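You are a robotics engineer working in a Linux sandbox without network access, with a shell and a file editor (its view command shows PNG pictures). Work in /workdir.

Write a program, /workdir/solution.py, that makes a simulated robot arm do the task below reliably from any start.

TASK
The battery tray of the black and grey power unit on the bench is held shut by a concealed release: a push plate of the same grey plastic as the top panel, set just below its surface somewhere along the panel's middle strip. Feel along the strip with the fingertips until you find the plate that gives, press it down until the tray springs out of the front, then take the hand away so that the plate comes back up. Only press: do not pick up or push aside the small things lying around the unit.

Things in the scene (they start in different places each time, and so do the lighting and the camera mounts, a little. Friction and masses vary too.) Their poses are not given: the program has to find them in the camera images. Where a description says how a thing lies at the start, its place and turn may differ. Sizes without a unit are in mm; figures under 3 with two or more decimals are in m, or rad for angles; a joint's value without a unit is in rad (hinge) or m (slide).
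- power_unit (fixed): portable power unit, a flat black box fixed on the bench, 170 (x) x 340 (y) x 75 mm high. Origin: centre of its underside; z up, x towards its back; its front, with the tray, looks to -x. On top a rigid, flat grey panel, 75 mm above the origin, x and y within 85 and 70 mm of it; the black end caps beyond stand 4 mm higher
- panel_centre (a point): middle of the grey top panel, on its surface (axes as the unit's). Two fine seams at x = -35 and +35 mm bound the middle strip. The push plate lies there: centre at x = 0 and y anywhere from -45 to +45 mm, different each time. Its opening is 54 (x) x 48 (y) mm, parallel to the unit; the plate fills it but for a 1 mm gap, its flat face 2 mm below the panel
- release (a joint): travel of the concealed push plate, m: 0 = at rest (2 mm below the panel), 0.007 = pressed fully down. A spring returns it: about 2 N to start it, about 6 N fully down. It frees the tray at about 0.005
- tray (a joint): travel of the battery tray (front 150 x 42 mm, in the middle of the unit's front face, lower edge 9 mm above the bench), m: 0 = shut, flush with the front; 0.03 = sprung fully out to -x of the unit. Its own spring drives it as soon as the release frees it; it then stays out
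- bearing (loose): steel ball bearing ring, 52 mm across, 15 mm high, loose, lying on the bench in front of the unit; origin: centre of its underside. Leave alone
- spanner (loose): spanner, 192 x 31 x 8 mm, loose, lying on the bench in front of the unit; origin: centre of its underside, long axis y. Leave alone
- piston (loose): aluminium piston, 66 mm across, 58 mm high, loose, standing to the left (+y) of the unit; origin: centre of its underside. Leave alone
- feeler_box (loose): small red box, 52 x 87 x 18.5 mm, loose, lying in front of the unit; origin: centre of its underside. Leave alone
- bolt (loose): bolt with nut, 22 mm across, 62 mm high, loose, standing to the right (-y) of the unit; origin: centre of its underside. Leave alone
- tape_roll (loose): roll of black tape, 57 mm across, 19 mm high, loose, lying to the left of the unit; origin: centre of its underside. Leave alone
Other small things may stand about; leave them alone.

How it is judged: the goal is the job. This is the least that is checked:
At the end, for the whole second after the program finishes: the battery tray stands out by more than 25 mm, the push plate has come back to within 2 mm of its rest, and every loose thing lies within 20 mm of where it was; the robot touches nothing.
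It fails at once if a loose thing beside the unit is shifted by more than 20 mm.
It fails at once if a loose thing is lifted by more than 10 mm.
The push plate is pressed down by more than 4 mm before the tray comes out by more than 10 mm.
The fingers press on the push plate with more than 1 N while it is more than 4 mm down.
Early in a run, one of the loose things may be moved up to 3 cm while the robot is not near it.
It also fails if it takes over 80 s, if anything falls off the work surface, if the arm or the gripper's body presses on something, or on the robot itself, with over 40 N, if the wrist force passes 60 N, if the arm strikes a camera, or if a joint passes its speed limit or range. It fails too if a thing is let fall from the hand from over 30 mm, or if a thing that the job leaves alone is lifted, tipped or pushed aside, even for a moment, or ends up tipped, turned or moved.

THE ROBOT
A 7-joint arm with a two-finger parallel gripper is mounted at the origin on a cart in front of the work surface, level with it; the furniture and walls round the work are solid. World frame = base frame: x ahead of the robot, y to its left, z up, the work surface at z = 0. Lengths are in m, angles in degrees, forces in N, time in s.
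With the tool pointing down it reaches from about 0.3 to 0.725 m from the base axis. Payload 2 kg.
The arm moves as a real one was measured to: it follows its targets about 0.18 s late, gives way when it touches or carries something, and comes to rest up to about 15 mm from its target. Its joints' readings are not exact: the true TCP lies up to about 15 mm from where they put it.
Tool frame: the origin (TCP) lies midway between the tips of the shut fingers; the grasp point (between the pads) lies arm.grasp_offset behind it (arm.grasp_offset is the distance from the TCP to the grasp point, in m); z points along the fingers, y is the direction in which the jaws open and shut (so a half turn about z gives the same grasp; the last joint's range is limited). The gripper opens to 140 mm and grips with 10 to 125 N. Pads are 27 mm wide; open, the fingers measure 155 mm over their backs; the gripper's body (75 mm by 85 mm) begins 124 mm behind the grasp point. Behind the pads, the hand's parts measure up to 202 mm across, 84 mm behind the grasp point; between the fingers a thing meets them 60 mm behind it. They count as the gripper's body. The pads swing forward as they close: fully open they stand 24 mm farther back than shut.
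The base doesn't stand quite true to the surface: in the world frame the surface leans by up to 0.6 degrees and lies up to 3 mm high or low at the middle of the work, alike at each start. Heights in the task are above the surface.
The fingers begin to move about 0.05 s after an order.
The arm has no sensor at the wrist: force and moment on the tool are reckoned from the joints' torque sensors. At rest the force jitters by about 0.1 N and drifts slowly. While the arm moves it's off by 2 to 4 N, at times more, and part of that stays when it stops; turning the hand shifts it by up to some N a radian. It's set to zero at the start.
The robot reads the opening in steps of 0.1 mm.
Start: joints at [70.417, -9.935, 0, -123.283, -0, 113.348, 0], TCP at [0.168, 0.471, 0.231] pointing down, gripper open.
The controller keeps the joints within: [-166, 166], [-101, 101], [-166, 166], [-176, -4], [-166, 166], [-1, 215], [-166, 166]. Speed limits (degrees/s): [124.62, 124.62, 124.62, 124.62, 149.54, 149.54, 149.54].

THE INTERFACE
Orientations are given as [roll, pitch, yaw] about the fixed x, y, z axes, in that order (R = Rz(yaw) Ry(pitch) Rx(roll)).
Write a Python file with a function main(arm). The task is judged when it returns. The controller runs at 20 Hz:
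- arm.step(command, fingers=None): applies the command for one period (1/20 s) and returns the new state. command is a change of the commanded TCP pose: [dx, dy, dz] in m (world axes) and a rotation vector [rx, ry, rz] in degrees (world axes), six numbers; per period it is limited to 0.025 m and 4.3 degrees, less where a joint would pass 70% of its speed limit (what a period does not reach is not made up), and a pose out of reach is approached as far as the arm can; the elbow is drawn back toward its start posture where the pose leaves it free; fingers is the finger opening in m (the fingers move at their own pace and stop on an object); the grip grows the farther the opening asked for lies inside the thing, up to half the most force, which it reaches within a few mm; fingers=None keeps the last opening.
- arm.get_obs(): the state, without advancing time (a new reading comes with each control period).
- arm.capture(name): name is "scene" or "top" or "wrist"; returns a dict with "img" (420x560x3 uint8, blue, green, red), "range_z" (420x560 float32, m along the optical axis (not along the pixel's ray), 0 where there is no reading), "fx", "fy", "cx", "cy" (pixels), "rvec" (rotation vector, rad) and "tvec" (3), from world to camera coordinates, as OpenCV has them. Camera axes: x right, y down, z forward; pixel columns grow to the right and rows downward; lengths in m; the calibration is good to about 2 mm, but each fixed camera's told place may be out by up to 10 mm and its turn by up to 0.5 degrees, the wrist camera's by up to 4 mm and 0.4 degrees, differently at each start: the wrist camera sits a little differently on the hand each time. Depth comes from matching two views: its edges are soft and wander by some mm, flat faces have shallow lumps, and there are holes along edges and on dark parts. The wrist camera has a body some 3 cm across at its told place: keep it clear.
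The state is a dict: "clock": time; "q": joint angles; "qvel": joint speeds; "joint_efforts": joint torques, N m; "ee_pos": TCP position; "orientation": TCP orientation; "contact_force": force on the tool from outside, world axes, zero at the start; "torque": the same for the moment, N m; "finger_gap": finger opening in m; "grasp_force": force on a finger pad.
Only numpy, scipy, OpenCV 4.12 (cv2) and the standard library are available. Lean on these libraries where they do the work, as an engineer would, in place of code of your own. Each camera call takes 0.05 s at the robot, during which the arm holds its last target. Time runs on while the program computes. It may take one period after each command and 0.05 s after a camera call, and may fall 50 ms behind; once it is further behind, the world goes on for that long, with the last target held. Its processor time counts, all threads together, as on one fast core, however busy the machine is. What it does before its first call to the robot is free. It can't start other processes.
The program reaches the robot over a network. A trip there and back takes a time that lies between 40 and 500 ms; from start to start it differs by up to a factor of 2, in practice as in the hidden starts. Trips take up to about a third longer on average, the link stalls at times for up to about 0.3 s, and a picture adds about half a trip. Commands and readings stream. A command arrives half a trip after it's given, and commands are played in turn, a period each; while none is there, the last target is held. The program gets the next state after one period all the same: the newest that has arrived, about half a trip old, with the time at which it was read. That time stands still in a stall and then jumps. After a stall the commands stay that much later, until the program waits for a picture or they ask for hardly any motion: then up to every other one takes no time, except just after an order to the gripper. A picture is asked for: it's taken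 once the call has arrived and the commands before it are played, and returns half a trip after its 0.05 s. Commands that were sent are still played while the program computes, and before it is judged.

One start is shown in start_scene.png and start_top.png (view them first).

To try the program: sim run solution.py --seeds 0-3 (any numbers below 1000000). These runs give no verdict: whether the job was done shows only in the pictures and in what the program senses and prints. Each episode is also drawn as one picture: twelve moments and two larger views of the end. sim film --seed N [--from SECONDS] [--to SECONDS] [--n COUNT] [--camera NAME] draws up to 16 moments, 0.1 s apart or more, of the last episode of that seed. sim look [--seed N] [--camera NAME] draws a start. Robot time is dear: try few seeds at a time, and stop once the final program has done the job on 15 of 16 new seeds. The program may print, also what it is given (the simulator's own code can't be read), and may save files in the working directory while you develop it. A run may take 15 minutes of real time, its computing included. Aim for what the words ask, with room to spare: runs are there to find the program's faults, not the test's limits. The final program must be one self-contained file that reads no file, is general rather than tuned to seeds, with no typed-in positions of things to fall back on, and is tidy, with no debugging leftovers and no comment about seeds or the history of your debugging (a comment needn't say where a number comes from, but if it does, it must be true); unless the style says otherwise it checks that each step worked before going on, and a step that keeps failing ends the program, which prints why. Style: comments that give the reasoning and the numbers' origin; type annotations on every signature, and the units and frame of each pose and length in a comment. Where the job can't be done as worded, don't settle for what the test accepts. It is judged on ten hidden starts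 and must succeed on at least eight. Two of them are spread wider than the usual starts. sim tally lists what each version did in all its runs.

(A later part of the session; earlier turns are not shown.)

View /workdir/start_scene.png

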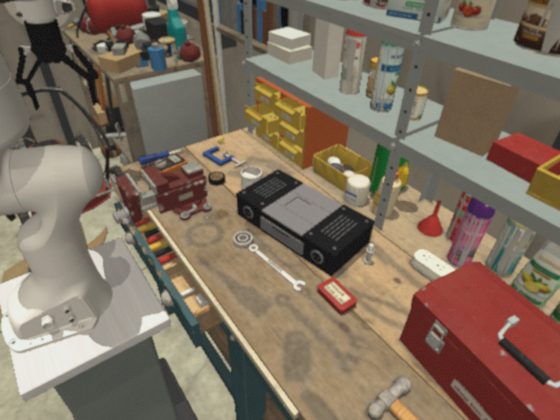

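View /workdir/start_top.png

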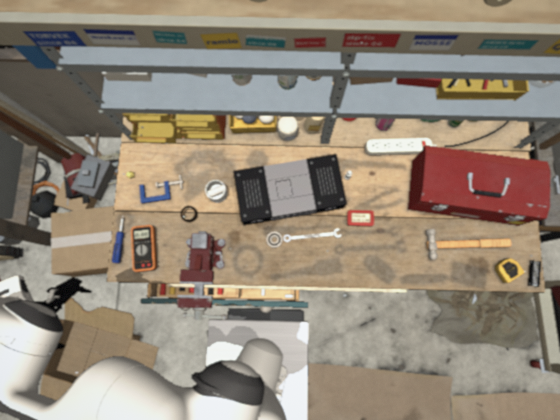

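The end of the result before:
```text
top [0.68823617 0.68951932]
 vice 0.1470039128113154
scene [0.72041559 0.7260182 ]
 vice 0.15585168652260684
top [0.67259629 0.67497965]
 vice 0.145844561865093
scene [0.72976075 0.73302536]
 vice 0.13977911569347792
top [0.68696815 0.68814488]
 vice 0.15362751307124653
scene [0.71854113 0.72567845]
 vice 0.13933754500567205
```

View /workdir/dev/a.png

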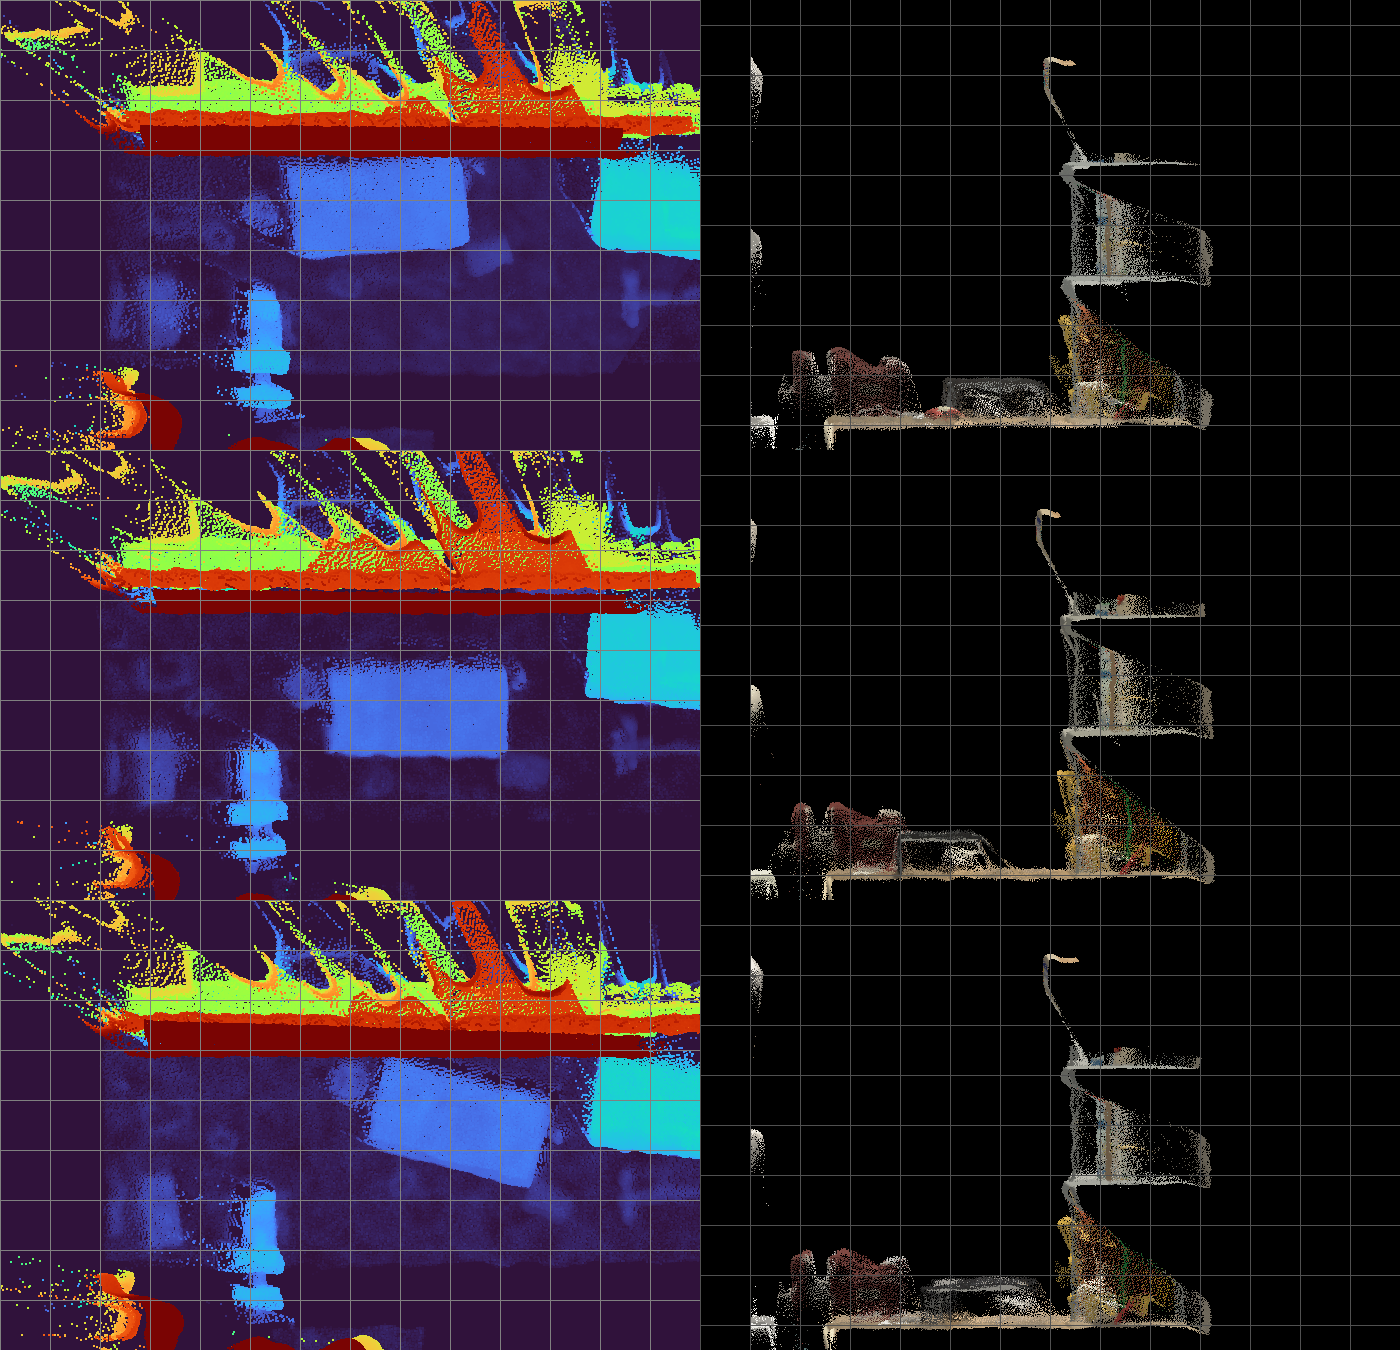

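```bash
cd /workdir; cat > dev/e1.py <<'E'
import numpy as np, pickle, time, cv2
from scipy.spatial.transform import Rotation as Ro
def cloud(c):
    z=c['range_z'];v,u=np.indices(z.shape)
    P=np.dstack([(u-c['cx'])/c['fx']*z,(v-c['cy'])/c['fy']*z,z])
    R=cv2.Rodrigues(c['rvec'])[0]
    return (P-c['tvec'])@R, z>0
def find(c):
    P,ok=cloud(c)
    m=ok&(P[...,2]>.055)&(P[...,2]<.105)&(P[...,0]>.3)&(P[...,0]<.75)&(abs(P[...,1])<.5)
    m=cv2.morphologyEx(m.astype('u1'),cv2.MORPH_CLOSE,np.ones((3,3)))
    m=cv2.morphologyEx(m,cv2.MORPH_OPEN,np.ones((17,17)))
    n,l,s,_=cv2.connectedComponentsWithStats(m)
    k=1+np.argmax(s[1:,4]);p=P[(l==k)&ok];p=p[abs(p[:,2]-np.median(p[:,2]))<.015]
    (x,y),(w,h),a=cv2.minAreaRect(p[:,:2].astype('f4'))
    if w>h:a+=90
    a=(a+90)%180-90
    print(x,y,w,h,a,np.median(p[:,2]))
    return np.array([x,y,.075]),a
def main(arm):
    o=arm.get_obs();log=[];caps={}
    caps['top']=arm.capture('top');caps['scene']=arm.capture('scene')
    c,yaw=find(caps['top'])
    S=dict(p=o['ee_pos'].copy(),R=Ro.from_euler('xyz',o['orientation'],degrees=True))
    def st(p,R=None,f=None):
        R=S['R'] if R is None else R
        o=arm.step(np.r_[p-S['p'],(R*S['R'].inv()).as_rotvec(degrees=True)],f);S['p']=p.copy();S['R']=R
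        log.append((p.copy(),o));return o
    def mv(p,T,R=None,f=None):
        p0=S['p'];R0=S['R'];rv=np.zeros(3) if R is None else (R*R0.inv()).as_rotvec();n=int(T*20)
        for i in range(1,n+1):
            s=(1-np.cos(np.pi*i/n))/2;o=st(p0+(p-p0)*s,Ro.from_rotvec(rv*s)*R0,f)
        return o
    mv(np.r_[c[:2],.25],4,Ro.from_euler('xyz',[180,0,yaw],degrees=True))
    mv(np.r_[c[:2],.18],1);mv(S['p'],1)
    caps['w0']=arm.capture('wrist');caps['o0']=mv(S['p'],.1)
    mv(S['p'],1.5,f=0.)
    caps['w1']=arm.capture('wrist');caps['o1']=mv(S['p'],.1)
    ey=np.array([-np.sin(np.radians(yaw)),np.cos(np.radians(yaw)),0])
    for k,y in enumerate((-.036,-.012,.012,.036)):
        mv(c+ey*y+[0,0,.035],1.5);o=mv(S['p'],1);f0=o['contact_force'][2]
        for i in range(160):
            o=st(S['p']-[0,0,.0006])
            if o['contact_force'][2]-f0>12:break
        mv(S['p'],.7)
        caps['wp%d'%k]=arm.capture('wrist');caps['sp%d'%k]=arm.capture('scene')
        mv(c+ey*y+[0,0,.035],1)
    mv(np.r_[c[:2],.18],1);mv(S['p'],1)
    caps['w2']=arm.capture('wrist');caps['s2']=arm.capture('scene');caps['t2']=arm.capture('top')
    pickle.dump((log,caps,c,yaw),open('/workdir/dev/e1.pkl','wb'))
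E
sim run dev/e1.py --seeds 2; python3 -c "import matplotlib"
```

```text
seed 2: ran (53.19 s)
  peaks (forces smoothed over 0.04 s; joint_speed as a share of its limit): {'wrist_N': 15.98, 'joint_speed': 0.24}
  printed:
    0.5620934367179871 -0.21744036674499512 0.3444440960884094 0.1803821623325348 -15.152328491210938 0.08611155359739875
seed 2 drawn, picture: /workdir/pics/film_4_2.png
1 run
Traceback (most recent call last):
  File "<string>", line 1, in <module>
    import matplotlib
ModuleNotFoundError: No module named 'matplotlib'
```

```bash
cd /workdir; cat > dev/v3.py <<'E'
import pickle,numpy as np,cv2
np.set_printoptions(precision=1,suppress=True,linewidth=200)
log,caps,c,yaw=pickle.load(open('dev/e1.pkl','rb'))
for i,(p,o) in enumerate(log):
    if i%5==0: print(i,'%.2f'%o['clock'],(p-c)*1e3,(o['ee_pos']-p)*1e3,'z %.1f'%((o['ee_pos'][2]-c[2])*1e3),o['contact_force'],o['orientation'])
I=lambda *n:np.hstack([caps[k]['img'] for k in n])
cv2.imwrite('dev/a.png',np.vstack([I('w0','w1','w2'),I('wp0','wp2','wp3'),I('sp3','s2','t2')]))
E
python3 dev/v3.py
```

View /workdir/dev/a.png

View /workdir/pics/film_4_2.png

```text
0 0.63 [-394.2  688.6  157. ] [-0.1  0.3 -0. ] z 157.0 [ 0.1 -0.  -0. ] [-180.    -0.1   70.4]
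5 0.86 [-388.9  679.4  157.3] [-5.4  9.5 -0.2] z 157.0 [ 0.1 -0.1 -0.1] [-180.    -0.1   70.4]
10 1.13 [-376.2  657.3  157.9] [-16.3  31.   -0.8] z 157.0 [-1.3 -1.1  1. ] [-180.    -0.1   70.2]
15 1.38 [-356.7  623.1  158.8] [-24.7  56.3  -2.7] z 156.1 [-0.2  1.1  0.5] [-179.8    0.    68.6]
20 1.62 [-331.   578.3  159.9] [-33.6  76.6  -3. ] z 156.9 [-1.5  0.5 -0.8] [-179.5    0.1   65.5]
25 1.87 [-300.2  524.4  161.3] [-42.3  93.3  -2.2] z 159.1 [-0.5  0.1 -1.6] [-179.2    0.3   60.9]
30 2.13 [-265.4  463.7  162.9] [-45.  100.4  -1.7] z 161.2 [-1.7  0.4 -0.5] [-179.3    0.4   54.4]
35 2.38 [-228.   398.3  164.6] [-48.2 106.4  -1.6] z 163.0 [-0.8 -0.2  0.3] [-179.4    0.4   47.2]
40 2.61 [-189.4  330.9  166.4] [-53.9 115.3  -1.8] z 164.5 [-1.4 -0.5 -0.2] [-179.5    0.3   39.7]
45 2.88 [-151.1  264.   168.1] [-53.5 109.8  -3. ] z 165.1 [-1.5  0.5 -1.1] [-179.6    0.1   29.8]
50 3.12 [-114.6  200.2  169.8] [-64.2 106.7  -5.8] z 164.0 [-1.6 -0.4 -1.2] [-179.3    0.1   21.4]
55 3.38 [-81.3 142.  171.3] [-65.  101.2  -2.3] z 169.0 [-0.5 -0.5  0.4] [-178.9   -0.7   13.3]
60 3.63 [-52.4  91.5 172.6] [-57.9  83.5  -2.2] z 170.4 [-1.4 -0.4  0.4] [179.9  -0.7   5.7]
65 3.88 [-29.1  50.8 173.7] [-50.8  69.6  -2.2] z 171.5 [-1.7 -0.1  0.5] [179.6  -0.5  -1.1]
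70 4.12 [-12.2  21.3 174.4] [-39.9  54.7  -2. ] z 172.4 [-2.3 -1.   1.4] [179.6  -0.8  -6.8]
75 4.38 [ -2.4   4.2 174.9] [-25.7  33.   -2.6] z 172.3 [ 0.6 -0.4  1.1] [179.4  -1.  -11.5]
80 4.62 [  0.   -0.  174.6] [-14.4  12.1  -1.8] z 172.7 [-1.7  0.1  0.9] [179.2  -0.9 -14.5]
85 4.88 [  0.   -0.  160.6] [-6.3  0.  12.3] z 172.9 [-0.4 -0.6  0.4] [179.   -0.7 -15.8]
90 5.11 [  0.   -0.  134.5] [-4.6 -1.  35.8] z 170.3 [-0.6 -1.1  1.1] [179.   -0.4 -15.8]
95 5.38 [  0.    0.  111.7] [-3.4 -1.7 43.6] z 155.2 [-2.8 -1.   2.5] [178.9   0.3 -15.8]
100 5.63 [  0.   0. 105.] [-1.8 -3.3 22.3] z 127.3 [-2.1 -1.4  1.8] [178.6   0.6 -15.7]
105 5.88 [  0.   0. 105.] [-2.  -3.3  4.3] z 109.3 [-1.9 -2.2  2.5] [178.7   0.7 -15.7]
110 6.13 [  0.   0. 105.] [-1.3 -2.6  2. ] z 107.0 [-2.4 -1.4  2.7] [178.9   0.6 -15.7]
115 6.38 [  0.   0. 105.] [-0.8 -1.9  1.4] z 106.4 [-1.8 -2.1  2.1] [179.2   0.6 -15.7]
120 6.99 [  0.   0. 105.] [ 0.1 -0.2  0.4] z 105.4 [-2.1 -2.3  1.8] [179.6   0.6 -15.6]
125 7.25 [  0.   0. 105.] [ 0.2 -0.1  0.3] z 105.3 [-2.5 -2.4  1.8] [179.7   0.6 -15.6]
130 7.50 [  0.   0. 105.] [0.5 0.5 0.1] z 105.1 [-2.6 -2.   1.4] [179.8   0.6 -15.6]
135 7.74 [  0.   0. 105.] [ 0.7  1.  -0.2] z 104.8 [-2.6 -2.3  1.2] [179.9   0.6 -15.5]
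140 7.99 [  0.   0. 105.] [ 1.   1.6 -0.4] z 104.6 [-2.7 -2.5  1.1] [-179.9    0.6  -15.5]
145 8.24 [  0.   0. 105.] [ 1.2  2.1 -0.6] z 104.4 [-2.8 -2.4  1.2] [-179.8    0.5  -15.5]
150 8.49 [  0.   0. 105.] [ 1.5  2.6 -0.8] z 104.2 [-2.2 -2.7  1.1] [-179.6    0.5  -15.5]
155 9.12 [ -0.1  -0.4 104.2] [ 1.9  3.6 -0.2] z 104.0 [-2.  -3.1  0.7] [-179.4    0.5  -15.5]
160 9.38 [-1.2 -4.5 96. ] [3.1 7.9 8. ] z 104.0 [-2.2 -3.   0.9] [-179.4    0.5  -15.4]
165 9.62 [ -3.3 -12.   80.8] [ 5.3 14.2 22.8] z 103.6 [-2.4 -2.   1.5] [-179.3    0.4  -15.6]
170 9.88 [ -5.7 -21.   62.7] [ 5.1 18.1 32.8] z 95.5 [-1.7 -0.9  0.3] [-179.3    0.3  -16.1]
175 10.12 [ -7.9 -29.   46.6] [ 5.7 21.  37.7] z 84.3 [-0.9 -1.3  0.3] [-179.4    0.3  -16.6]
180 10.37 [ -9.2 -33.9  36.7] [ 4.4 16.8 29.9] z 66.6 [-1.4 -1.6  0.2] [-179.5    0.3  -16.7]
185 10.61 [ -9.4 -34.7  35. ] [ 2.3  9.1 15.1] z 50.1 [-1.8 -2.   0.2] [-179.6    0.4  -16.7]
190 10.88 [ -9.4 -34.7  35. ] [1.  4.2 4.9] z 39.9 [-1.4 -1.6  0.2] [-179.6    0.4  -16.7]
195 11.12 [ -9.4 -34.7  35. ] [1.3 4.  3.6] z 38.6 [-0.9 -2.3  0.6] [-179.5    0.4  -16.7]
200 11.38 [ -9.4 -34.7  35. ] [1.7 4.6 3.5] z 38.5 [-1.1 -2.7  0.8] [-179.5    0.3  -16.7]
205 11.62 [ -9.4 -34.7  33.8] [1.6 4.5 4.7] z 38.5 [-1.  -2.6  0.6] [-179.5    0.3  -16.6]
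210 11.88 [ -9.4 -34.7  30.8] [1.6 4.5 7.7] z 38.5 [-0.9 -2.7  0.8] [-179.4    0.3  -16.6]
215 12.12 [ -9.4 -34.7  27.8] [ 1.7  4.5 10.3] z 38.1 [-0.8 -2.7  0.6] [-179.4    0.3  -16.5]
220 12.38 [ -9.4 -34.7  24.8] [ 1.4  4.6 10.7] z 35.5 [-0.3 -2.6  1.2] [-179.4    0.3  -16.5]
225 12.62 [ -9.4 -34.7  21.8] [ 1.4  4.5 10.4] z 32.2 [-1.  -2.9  1.2] [-179.4    0.3  -16.5]
230 12.88 [ -9.4 -34.7  18.8] [ 1.4  4.5 10.4] z 29.2 [-1.6 -2.9  1.8] [-179.4    0.3  -16.4]
235 13.12 [ -9.4 -34.7  15.8] [ 1.4  4.5 10.4] z 26.2 [-1.4 -3.1  1.5] [-179.4    0.3  -16.4]
240 13.37 [ -9.4 -34.7  12.8] [ 1.4  4.4 10.5] z 23.3 [-1.7 -2.9  1.8] [-179.4    0.3  -16.4]
245 13.61 [ -9.4 -34.7   9.8] [ 1.4  4.4 10.6] z 20.4 [-2.1 -2.7  1.6] [-179.4    0.3  -16.4]
250 13.88 [ -9.4 -34.7   6.8] [ 1.4  4.3 10.3] z 17.1 [-0.8 -2.4  1.1] [-179.4    0.3  -16.3]
255 14.13 [ -9.4 -34.7   3.8] [ 1.4  4.3 10.3] z 14.1 [-0.8 -1.9  0.8] [-179.5    0.3  -16.3]
260 14.38 [ -9.4 -34.7   0.8] [ 1.4  4.3 10.4] z 11.2 [-0.5 -1.8  0.8] [-179.5    0.3  -16.3]
265 14.62 [ -9.4 -34.7  -2.2] [ 1.4  4.2 10.6] z 8.4 [-0.5 -1.   1.1] [-179.5    0.3  -16.3]
270 14.88 [ -9.4 -34.7  -5.2] [ 1.4  4.2 10.4] z 5.2 [-0.7 -1.3  0.8] [-179.5    0.3  -16.3]
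275 15.12 [ -9.4 -34.7  -8.2] [ 1.4  4.1 11.8] z 3.6 [-2.9 -0.1  5.3] [-179.5    0.3  -16.3]
280 15.38 [ -9.4 -34.7 -11.2] [ 1.4  4.1 14.8] z 3.6 [-2.7  0.1  5.1] [-179.5    0.3  -16.3]
285 15.62 [ -9.4 -34.7 -14.2] [ 1.4  4.1 17.7] z 3.5 [-3.2  0.4  7. ] [-179.5    0.3  -16.3]
290 15.88 [ -9.4 -34.7 -17.2] [ 1.4  4.1 20.6] z 3.4 [-3.9  0.8  9.1] [-179.5    0.3  -16.3]
295 16.13 [ -9.4 -34.7 -20.2] [ 1.4  4.1 23.6] z 3.4 [-4.6  1.  11.3] [-179.4    0.3  -16.2]
300 16.38 [ -9.4 -34.7 -22.6] [ 1.4  4.1 25.9] z 3.3 [-5.1  1.3 13.1] [-179.4    0.3  -16.2]
305 16.62 [ -9.4 -34.7 -22.6] [ 1.3  4.1 25.8] z 3.2 [-5.8  1.7 15.2] [-179.4    0.3  -16.2]
310 16.79 [ -9.4 -34.7 -22.6] [ 1.3  4.1 25.8] z 3.2 [-5.9  1.7 15.9] [-179.4    0.3  -16.2]
315 17.84 [ -9.4 -34.7 -21.2] [ 1.3  4.1 24.4] z 3.2 [-6.   1.7 15.9] [-179.4    0.3  -16.2]
320 18.07 [ -9.4 -34.7  -6.9] [ 1.3  4.1 10.1] z 3.2 [-5.9  1.7 15.9] [-179.4    0.3  -16.2]
325 18.35 [ -9.4 -34.7  15.1] [  1.4   4.1 -11.7] z 3.4 [-4.4  1.1  9.5] [-179.4    0.3  -16.2]
330 18.59 [ -9.4 -34.7  31.9] [  1.8   4.1 -27.7] z 4.2 [-1.7 -0.  -0.2] [-179.5    0.2  -16.2]
335 18.85 [ -9.3 -34.5  35. ] [  3.5   3.3 -17.9] z 17.1 [-0.9 -0.1 -1.6] [-179.5   -0.4  -16.1]
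340 18.97 [ -8.6 -31.8  35. ] [ 2.6  0.8 -9.6] z 25.4 [-1.9  0.6 -1.5] [-179.5   -0.5  -16.1]
345 19.34 [ -7.2 -26.7  35. ] [ 0.7 -3.4 -2.9] z 32.1 [-2.  -0.3 -2. ] [-179.5   -0.6  -16.1]
350 19.57 [ -5.6 -20.8  35. ] [-0.4 -7.9 -2.9] z 32.1 [-2.8 -0.7 -1.6] [-179.5   -0.6  -15.9]
355 19.83 [ -4.2 -15.4  35. ] [-0.1 -9.2 -2.9] z 32.1 [-2.5 -1.9 -1. ] [-179.4   -0.6  -15.6]
360 20.10 [ -3.3 -12.1  35. ] [ 1.1 -7.3 -3. ] z 32.0 [-3.  -2.2 -1.8] [-179.2   -0.6  -15.1]
365 20.35 [ -3.1 -11.6  35. ] [ 2.6 -3.6 -3. ] z 32.0 [-3.  -2.7 -2. ] [-179.2   -0.6  -14.7]
370 20.59 [ -3.1 -11.6  35. ] [ 3.9 -0.4 -3. ] z 32.0 [-2.5 -2.8 -1.9] [-179.1   -0.6  -14.5]
375 20.85 [ -3.1 -11.6  35. ] [ 4.2  0.5 -3. ] z 32.0 [-2.5 -2.9 -2. ] [-179.1   -0.6  -14.5]
380 21.09 [ -3.1 -11.6  35. ] [ 4.2  0.5 -3. ] z 32.0 [-2.5 -2.7 -2. ] [-179.1   -0.6  -14.5]
385 21.35 [ -3.1 -11.6  33.8] [ 4.2  0.5 -1.8] z 32.0 [-2.5 -2.6 -2. ] [-179.1   -0.6  -14.5]
390 21.59 [ -3.1 -11.6  30.8] [4.2 0.5 1.2] z 32.0 [-2.5 -2.7 -1.9] [-179.1   -0.6  -14.5]
395 21.83 [ -3.1 -11.6  27.8] [4.2 0.5 4.2] z 32.0 [-2.4 -2.7 -2. ] [-179.1   -0.6  -14.5]
400 22.09 [ -3.1 -11.6  24.8] [4.2 0.5 7.2] z 32.0 [-2.3 -2.9 -2. ] [-179.1   -0.6  -14.5]
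405 22.34 [ -3.1 -11.6  21.8] [3.5 0.8 9. ] z 30.8 [-1.7 -2.4 -1. ] [-179.1   -0.5  -14.5]
410 22.58 [ -3.1 -11.6  18.8] [2.1 1.4 9.1] z 27.9 [-1.7 -3.6 -0.9] [-179.1   -0.2  -14.5]
415 22.84 [ -3.1 -11.6  15.8] [0.9 2.  9.2] z 25.0 [-1.5 -2.8  0.1] [-179.     0.1  -14.5]
420 23.08 [ -3.1 -11.6  12.8] [0.2 2.2 9.6] z 22.4 [-1.7 -2.4  1.3] [-179.     0.3  -14.5]
425 23.35 [ -3.1 -11.6   9.8] [0.2 2.3 9.4] z 19.2 [-2.4 -1.7  1.7] [-179.     0.3  -14.5]
430 23.58 [ -3.1 -11.6   6.8] [0.3 2.3 9.5] z 16.3 [-2.9 -2.2  2.3] [-179.     0.3  -14.5]
435 23.82 [ -3.1 -11.6   3.8] [0.3 2.3 9.6] z 13.4 [-3.1 -2.4  3. ] [-179.     0.3  -14.5]
440 24.10 [ -3.1 -11.6   0.8] [0.3 2.3 9.3] z 10.1 [-2.3 -1.6  3.3] [-179.     0.3  -14.5]
445 24.35 [ -3.1 -11.6  -2.2] [0.3 2.3 9.3] z 7.1 [-1.7 -2.   3.2] [-179.     0.3  -14.5]
450 24.58 [ -3.1 -11.6  -5.2] [0.4 2.3 9.5] z 4.3 [-1.4 -2.1  3.2] [-179.     0.3  -14.5]
455 24.84 [ -3.1 -11.6  -8.2] [0.5 2.3 9.7] z 1.5 [-2.9 -2.3  6.2] [-179.     0.3  -14.5]
460 25.06 [ -3.1 -11.6 -11.2] [ 0.5  2.3 12.7] z 1.5 [-2.7 -2.5  6.2] [-179.     0.3  -14.6]
465 25.34 [ -3.1 -11.6 -14.2] [ 0.5  2.3 15.6] z 1.4 [-3.2 -2.3  7.5] [-179.     0.3  -14.6]
470 25.60 [ -3.1 -11.6 -17.2] [ 0.5  2.3 18.1] z 0.9 [-3.3 -2.2  8.7] [-179.     0.2  -14.6]
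475 25.83 [ -3.1 -11.6 -20.2] [ 0.5  2.4 20.2] z 0.0 [-3.2 -2.   9.4] [-179.     0.1  -14.6]
480 26.08 [ -3.1 -11.6 -22.6] [ 0.5  2.4 21.7] z -0.9 [-2.8 -2.1 10.2] [-179.1    0.   -14.6]
485 26.35 [ -3.1 -11.6 -22.6] [ 0.5  2.4 20.7] z -1.9 [-3.4 -2.2 10.9] [-179.1   -0.   -14.6]
490 26.60 [ -3.1 -11.6 -22.6] [ 0.7  2.5 18.6] z -4.0 [-4.  -3.3 10.3] [-179.1   -0.1  -14.6]
495 27.56 [ -3.1 -11.6 -21.2] [ 0.7  2.5 17.1] z -4.1 [-4.4 -3.9 10.2] [-179.1   -0.1  -14.6]
500 27.81 [ -3.1 -11.6  -6.9] [0.7 2.5 2.7] z -4.1 [-4.3 -3.8 10.2] [-179.1   -0.1  -14.6]
505 28.07 [ -3.1 -11.6  15.1] [  0.8   2.5 -19.1] z -4.0 [-3.8 -4.   6.6] [-179.1   -0.1  -14.6]
510 28.32 [ -3.1 -11.6  31.9] [  0.8   2.5 -31.3] z 0.5 [-3.7 -4.7  0.7] [-179.1   -0.2  -14.6]
515 28.57 [ -3.1 -11.3  35. ] [  1.9   2.  -15.9] z 19.1 [-0.5 -3.3 -1.7] [-179.2   -0.6  -14.6]
520 28.80 [-2.3 -8.6 35. ] [ 1.2 -0.6 -4.2] z 30.8 [ 0.1 -3.2  0. ] [-179.2   -0.7  -14.5]
525 29.07 [-1.  -3.6 35. ] [-0.4 -4.9 -3.4] z 31.6 [ 0.1 -3.1 -0.3] [-179.2   -0.6  -14.5]
530 29.32 [ 0.7  2.4 35. ] [-0.8 -7.5 -3.4] z 31.6 [-1.3 -4.1  0.1] [-179.1   -0.6  -14.5]
535 29.56 [ 2.1  7.8 35. ] [-0.3 -7.7 -3.4] z 31.6 [-2.4 -4.   1.3] [-179.1   -0.6  -14.5]
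540 29.82 [ 3. 11. 35.] [ 1.  -5.2 -3.5] z 31.5 [-2.8 -4.1  0.9] [-179.1   -0.6  -14.5]
545 30.07 [ 3.1 11.6 35. ] [ 2.5 -1.1 -3.5] z 31.5 [-3.  -4.3  0.5] [-179.1   -0.6  -14.5]
550 30.30 [ 3.1 11.6 35. ] [ 3.2  0.8 -3.5] z 31.5 [-2.8 -3.8  0.4] [-179.1   -0.6  -14.5]
555 30.57 [ 3.1 11.6 35. ] [ 3.2  1.  -3.5] z 31.5 [-2.8 -4.   0.5] [-179.1   -0.6  -14.5]
560 30.63 [ 3.1 11.6 35. ] [ 3.2  1.  -3.5] z 31.5 [-3.  -3.9  0.5] [-179.1   -0.6  -14.5]
565 31.06 [ 3.1 11.6 33.8] [ 3.2  1.  -2.3] z 31.5 [-2.8 -4.   0.5] [-179.1   -0.6  -14.5]
570 31.31 [ 3.1 11.6 30.8] [3.3 1.  0.7] z 31.5 [-2.7 -3.9  0.5] [-179.1   -0.6  -14.5]
575 31.56 [ 3.1 11.6 27.8] [3.3 1.1 3.7] z 31.5 [-2.6 -3.8  0.4] [-179.1   -0.6  -14.5]
580 31.82 [ 3.1 11.6 24.8] [3.3 1.2 6.7] z 31.5 [-2.6 -3.8  0.4] [-179.1   -0.6  -14.5]
585 32.05 [ 3.1 11.6 21.8] [3.  1.3 8.9] z 30.7 [-2.6 -3.2  0.8] [-179.1   -0.5  -14.5]
590 32.32 [ 3.1 11.6 18.8] [1.9 1.8 8.8] z 27.6 [-1.6 -2.4  0.5] [-179.    -0.2  -14.5]
595 32.55 [ 3.1 11.6 15.8] [1.  2.2 9.1] z 24.9 [-2.9 -2.5  1.6] [-179.     0.1  -14.5]
600 32.80 [ 3.1 11.6 12.8] [0.2 2.5 9.6] z 22.4 [-2.6 -2.4  1.6] [-179.     0.3  -14.5]
605 33.07 [ 3.1 11.6  9.8] [0.3 2.5 9.7] z 19.5 [-2.5 -1.9  2.5] [-179.     0.3  -14.5]
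610 33.32 [ 3.1 11.6  6.8] [0.3 2.5 9.6] z 16.4 [-3.1 -2.1  2.1] [-179.     0.3  -14.5]
615 33.56 [ 3.1 11.6  3.8] [0.3 2.5 9.7] z 13.5 [-3.4 -1.7  1.6] [-179.     0.3  -14.5]
620 33.82 [ 3.1 11.6  0.8] [0.4 2.6 9.6] z 10.4 [-2.7 -1.9  2. ] [-179.     0.3  -14.5]
625 34.06 [ 3.1 11.6 -2.2] [0.4 2.6 9.7] z 7.5 [-1.8 -2.5  1.7] [-179.     0.3  -14.5]
630 34.31 [ 3.1 11.6 -5.2] [0.4 2.6 9.7] z 4.5 [-1.4 -2.5  1. ] [-179.     0.3  -14.5]
635 34.47 [ 3.1 11.6 -8.2] [ 0.4  2.6 10.8] z 2.6 [-1.1 -2.5  0.7] [-179.     0.3  -14.5]
640 34.80 [  3.1  11.6 -11.2] [ 0.5  2.6 12.4] z 1.2 [-2.3 -2.2  2.5] [-179.     0.3  -14.5]
645 35.05 [  3.1  11.6 -14.2] [ 0.5  2.6 14.2] z 0.0 [-2.5 -2.4  3.4] [-179.     0.2  -14.5]
650 35.32 [  3.1  11.6 -17.2] [ 0.5  2.6 15.5] z -1.7 [-2.1 -2.   4.2] [-179.     0.2  -14.5]
655 35.56 [  3.1  11.6 -20.2] [ 0.5  2.6 17.1] z -3.1 [-2.6 -2.3  4.7] [-179.     0.1  -14.5]
660 35.82 [  3.1  11.6 -23.2] [ 0.5  2.6 18.6] z -4.6 [-1.8 -1.7  6.1] [-179.     0.1  -14.6]
665 36.07 [  3.1  11.6 -26.2] [ 0.6  2.6 20.4] z -5.8 [-2.9 -1.2  8.3] [-179.     0.1  -14.6]
670 36.32 [  3.1  11.6 -29.2] [ 0.6  2.6 23.4] z -5.8 [-3.1 -1.   9.3] [-179.     0.1  -14.6]
675 36.57 [  3.1  11.6 -32.2] [ 0.6  2.6 26.3] z -5.9 [-3.9 -1.  11.5] [-179.     0.1  -14.6]
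680 36.81 [  3.1  11.6 -34. ] [ 0.7  2.6 28. ] z -6.0 [-4.5 -0.7 13.5] [-179.     0.   -14.6]
685 37.06 [  3.1  11.6 -34. ] [ 0.7  2.6 27.9] z -6.1 [-5.1 -0.4 15.3] [-179.     0.   -14.6]
690 37.31 [  3.1  11.6 -34. ] [ 0.7  2.6 27.9] z -6.1 [-5.  -0.4 15.4] [-179.     0.   -14.6]
695 38.38 [  3.1  11.6 -30.2] [ 0.7  2.6 24.2] z -6.1 [-5.1 -0.5 15.4] [-179.     0.   -14.6]
700 38.65 [  3.1  11.6 -10.2] [0.7 2.6 4.1] z -6.1 [-5.  -0.4 15.4] [-179.     0.   -14.6]
705 38.90 [ 3.1 11.6 16.2] [  0.9   2.6 -21.8] z -5.7 [-4.5 -0.5  7.4] [-179.    -0.   -14.6]
710 39.14 [ 3.1 11.6 33.3] [  0.6   2.7 -31.9] z 1.5 [-2.4 -1.2 -1.3] [-179.1   -0.2  -14.6]
715 39.40 [ 3.3 12.1 35. ] [  1.8   2.  -14.9] z 20.1 [-1.9 -3.6 -1.8] [-179.1   -0.5  -14.5]
720 39.64 [ 4.2 15.4 35. ] [ 1.  -1.2 -3.3] z 31.7 [-1.7 -3.  -2.7] [-179.1   -0.7  -14.5]
725 39.90 [ 5.6 20.8 35. ] [-0.5 -5.2 -3.1] z 31.9 [-2.  -3.  -2.9] [-179.1   -0.6  -14.5]
730 40.14 [ 7.2 26.7 35. ] [-0.8 -7.2 -3.1] z 31.9 [-2.4 -4.5 -1.8] [-179.1   -0.6  -14.5]
735 40.38 [ 8.6 31.8 35. ] [-0.4 -6.9 -3.1] z 31.9 [-1.6 -4.2 -1.5] [-179.1   -0.6  -14.5]
740 40.64 [ 9.3 34.5 35. ] [ 0.7 -4.1 -3.1] z 31.9 [-3.  -2.9 -1.2] [-179.1   -0.6  -14.5]
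745 40.88 [ 9.4 34.7 35. ] [ 1.8 -0.7 -3.1] z 31.9 [-3.2 -2.3 -1.4] [-179.1   -0.5  -14.5]
750 41.14 [ 9.4 34.7 35. ] [ 2.4  1.2 -3.1] z 31.9 [-2.5 -2.9 -1.4] [-179.1   -0.5  -14.5]
755 41.40 [ 9.4 34.7 35. ] [ 2.4  1.3 -3.1] z 31.9 [-2.5 -2.9 -1.4] [-179.1   -0.5  -14.5]
760 41.64 [ 9.4 34.7 35. ] [ 2.4  1.3 -3.1] z 31.9 [-2.7 -2.9 -1.5] [-179.1   -0.5  -14.5]
765 41.89 [ 9.4 34.7 33.2] [ 2.4  1.3 -1.3] z 31.9 [-2.7 -3.  -1.6] [-179.1   -0.5  -14.5]
770 42.12 [ 9.4 34.7 30.2] [2.4 1.4 1.7] z 31.9 [-2.6 -2.9 -1.5] [-179.1   -0.5  -14.5]
775 42.39 [ 9.4 34.7 27.2] [2.4 1.4 4.7] z 31.9 [-2.6 -2.9 -1.4] [-179.1   -0.5  -14.5]
780 42.65 [ 9.4 34.7 24.2] [2.4 1.5 7.6] z 31.8 [-2.4 -3.  -1. ] [-179.1   -0.5  -14.5]
785 42.89 [ 9.4 34.7 21.2] [1.7 1.8 8.6] z 29.8 [-2.6 -2.9 -0.1] [-179.1   -0.3  -14.5]
790 43.15 [ 9.4 34.7 18.2] [0.6 2.2 8.5] z 26.7 [-2.8 -2.3  0.3] [-179.    -0.   -14.5]
795 43.38 [ 9.4 34.7 15.2] [-0.3  2.5  9. ] z 24.2 [-2.  -2.6  0.3] [-179.     0.2  -14.5]
800 43.64 [ 9.4 34.7 12.2] [-0.6  2.6  9.3] z 21.5 [-1.7 -1.7  1. ] [-179.     0.3  -14.5]
805 43.80 [ 9.4 34.7  9.2] [-0.2  2.5 10.5] z 19.7 [-1.6 -1.5  1.9] [-179.     0.3  -14.5]
810 44.14 [ 9.4 34.7  6.2] [0.2 2.5 9.6] z 15.8 [-1.5 -1.9  0.7] [-179.     0.4  -14.5]
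815 44.39 [ 9.4 34.7  3.2] [ 0.3  2.5 10.9] z 14.1 [-1.7 -1.8  0.9] [-179.     0.3  -14.5]
820 44.65 [ 9.4 34.7  0.2] [ 0.2  2.5 10.8] z 11.0 [-1.8 -1.3  1.3] [-179.     0.4  -14.5]
825 44.90 [ 9.4 34.7 -2.8] [ 0.3  2.5 10.7] z 7.9 [-2.5 -1.2  1.7] [-179.     0.4  -14.5]
830 45.15 [ 9.4 34.7 -5.8] [ 0.3  2.5 10.7] z 4.9 [-2.4 -1.   1.7] [-179.     0.4  -14.5]
835 45.40 [ 9.4 34.7 -8.8] [ 0.4  2.5 12.2] z 3.4 [-4.  -0.8  5.3] [-179.     0.3  -14.5]
840 45.64 [  9.4  34.7 -11.8] [ 0.3  2.6 15.2] z 3.4 [-3.6 -1.2  5.6] [-179.     0.4  -14.6]
845 45.90 [  9.4  34.7 -14.8] [ 0.3  2.6 18.1] z 3.3 [-4.3 -1.1  7.5] [-179.     0.3  -14.6]
850 46.15 [  9.4  34.7 -17.8] [ 0.3  2.6 21. ] z 3.2 [-4.9 -0.9  9.5] [-179.     0.3  -14.6]
855 46.40 [  9.4  34.7 -19.6] [ 0.3  2.6 22.8] z 3.2 [-5.5 -0.7 11.5] [-179.     0.3  -14.6]
860 46.64 [  9.4  34.7 -19.6] [ 0.3  2.6 22.7] z 3.1 [-6.1 -0.5 13.4] [-179.     0.3  -14.6]
865 46.89 [  9.4  34.7 -19.6] [ 0.3  2.6 22.7] z 3.1 [-6.3 -0.4 14. ] [-179.     0.3  -14.6]
870 47.87 [  9.4  34.7 -16.6] [ 0.3  2.6 19.7] z 3.1 [-6.3 -0.5 13.9] [-179.     0.3  -14.6]
875 48.10 [ 9.4 34.7 -0.7] [0.3 2.6 3.8] z 3.1 [-6.2 -0.5 14. ] [-179.     0.3  -14.6]
880 48.36 [ 9.4 34.7 20.1] [  0.4   2.5 -16.8] z 3.3 [-4.5 -0.8  6.9] [-179.     0.3  -14.6]
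885 48.61 [ 9.4 34.7 33.7] [  1.2   2.5 -28.4] z 5.2 [-1.7 -1.8 -1.2] [-179.     0.1  -14.6]
890 48.87 [ 8.9 32.9 38.8] [  3.    4.3 -17.9] z 20.9 [-2.1 -1.  -1.9] [-179.1   -0.4  -14.5]
895 49.08 [ 6.2 22.7 59.2] [  5.3  14.6 -27.7] z 31.5 [-2.  -0.5 -2. ] [-179.1   -0.6  -14.5]
900 49.34 [ 2.6  9.5 85.9] [  7.9  25.6 -47.5] z 38.4 [-2.   0.7 -4. ] [-179.1   -0.5  -14.7]
905 49.59 [  0.2   0.9 103.3] [  8.3  23.6 -41.4] z 61.9 [-1.3  0.2 -1.3] [-179.3   -0.5  -15.7]
910 49.86 [  0.   0. 105.] [  4.9  11.2 -14.1] z 90.9 [-1.7  0.4 -1.6] [-179.4   -0.6  -16.5]
915 50.10 [  0.   0. 105.] [ 3.4  6.  -3.4] z 101.6 [-1.6 -1.2 -1.2] [-179.4   -0.7  -16.6]
920 50.34 [  0.   0. 105.] [ 3.   6.2 -3.3] z 101.7 [-1.4 -0.7 -1.2] [-179.4   -0.6  -16.6]
925 50.62 [  0.   0. 105.] [ 2.9  6.2 -3.3] z 101.7 [-1.4 -0.6 -1. ] [-179.4   -0.6  -16.6]
```

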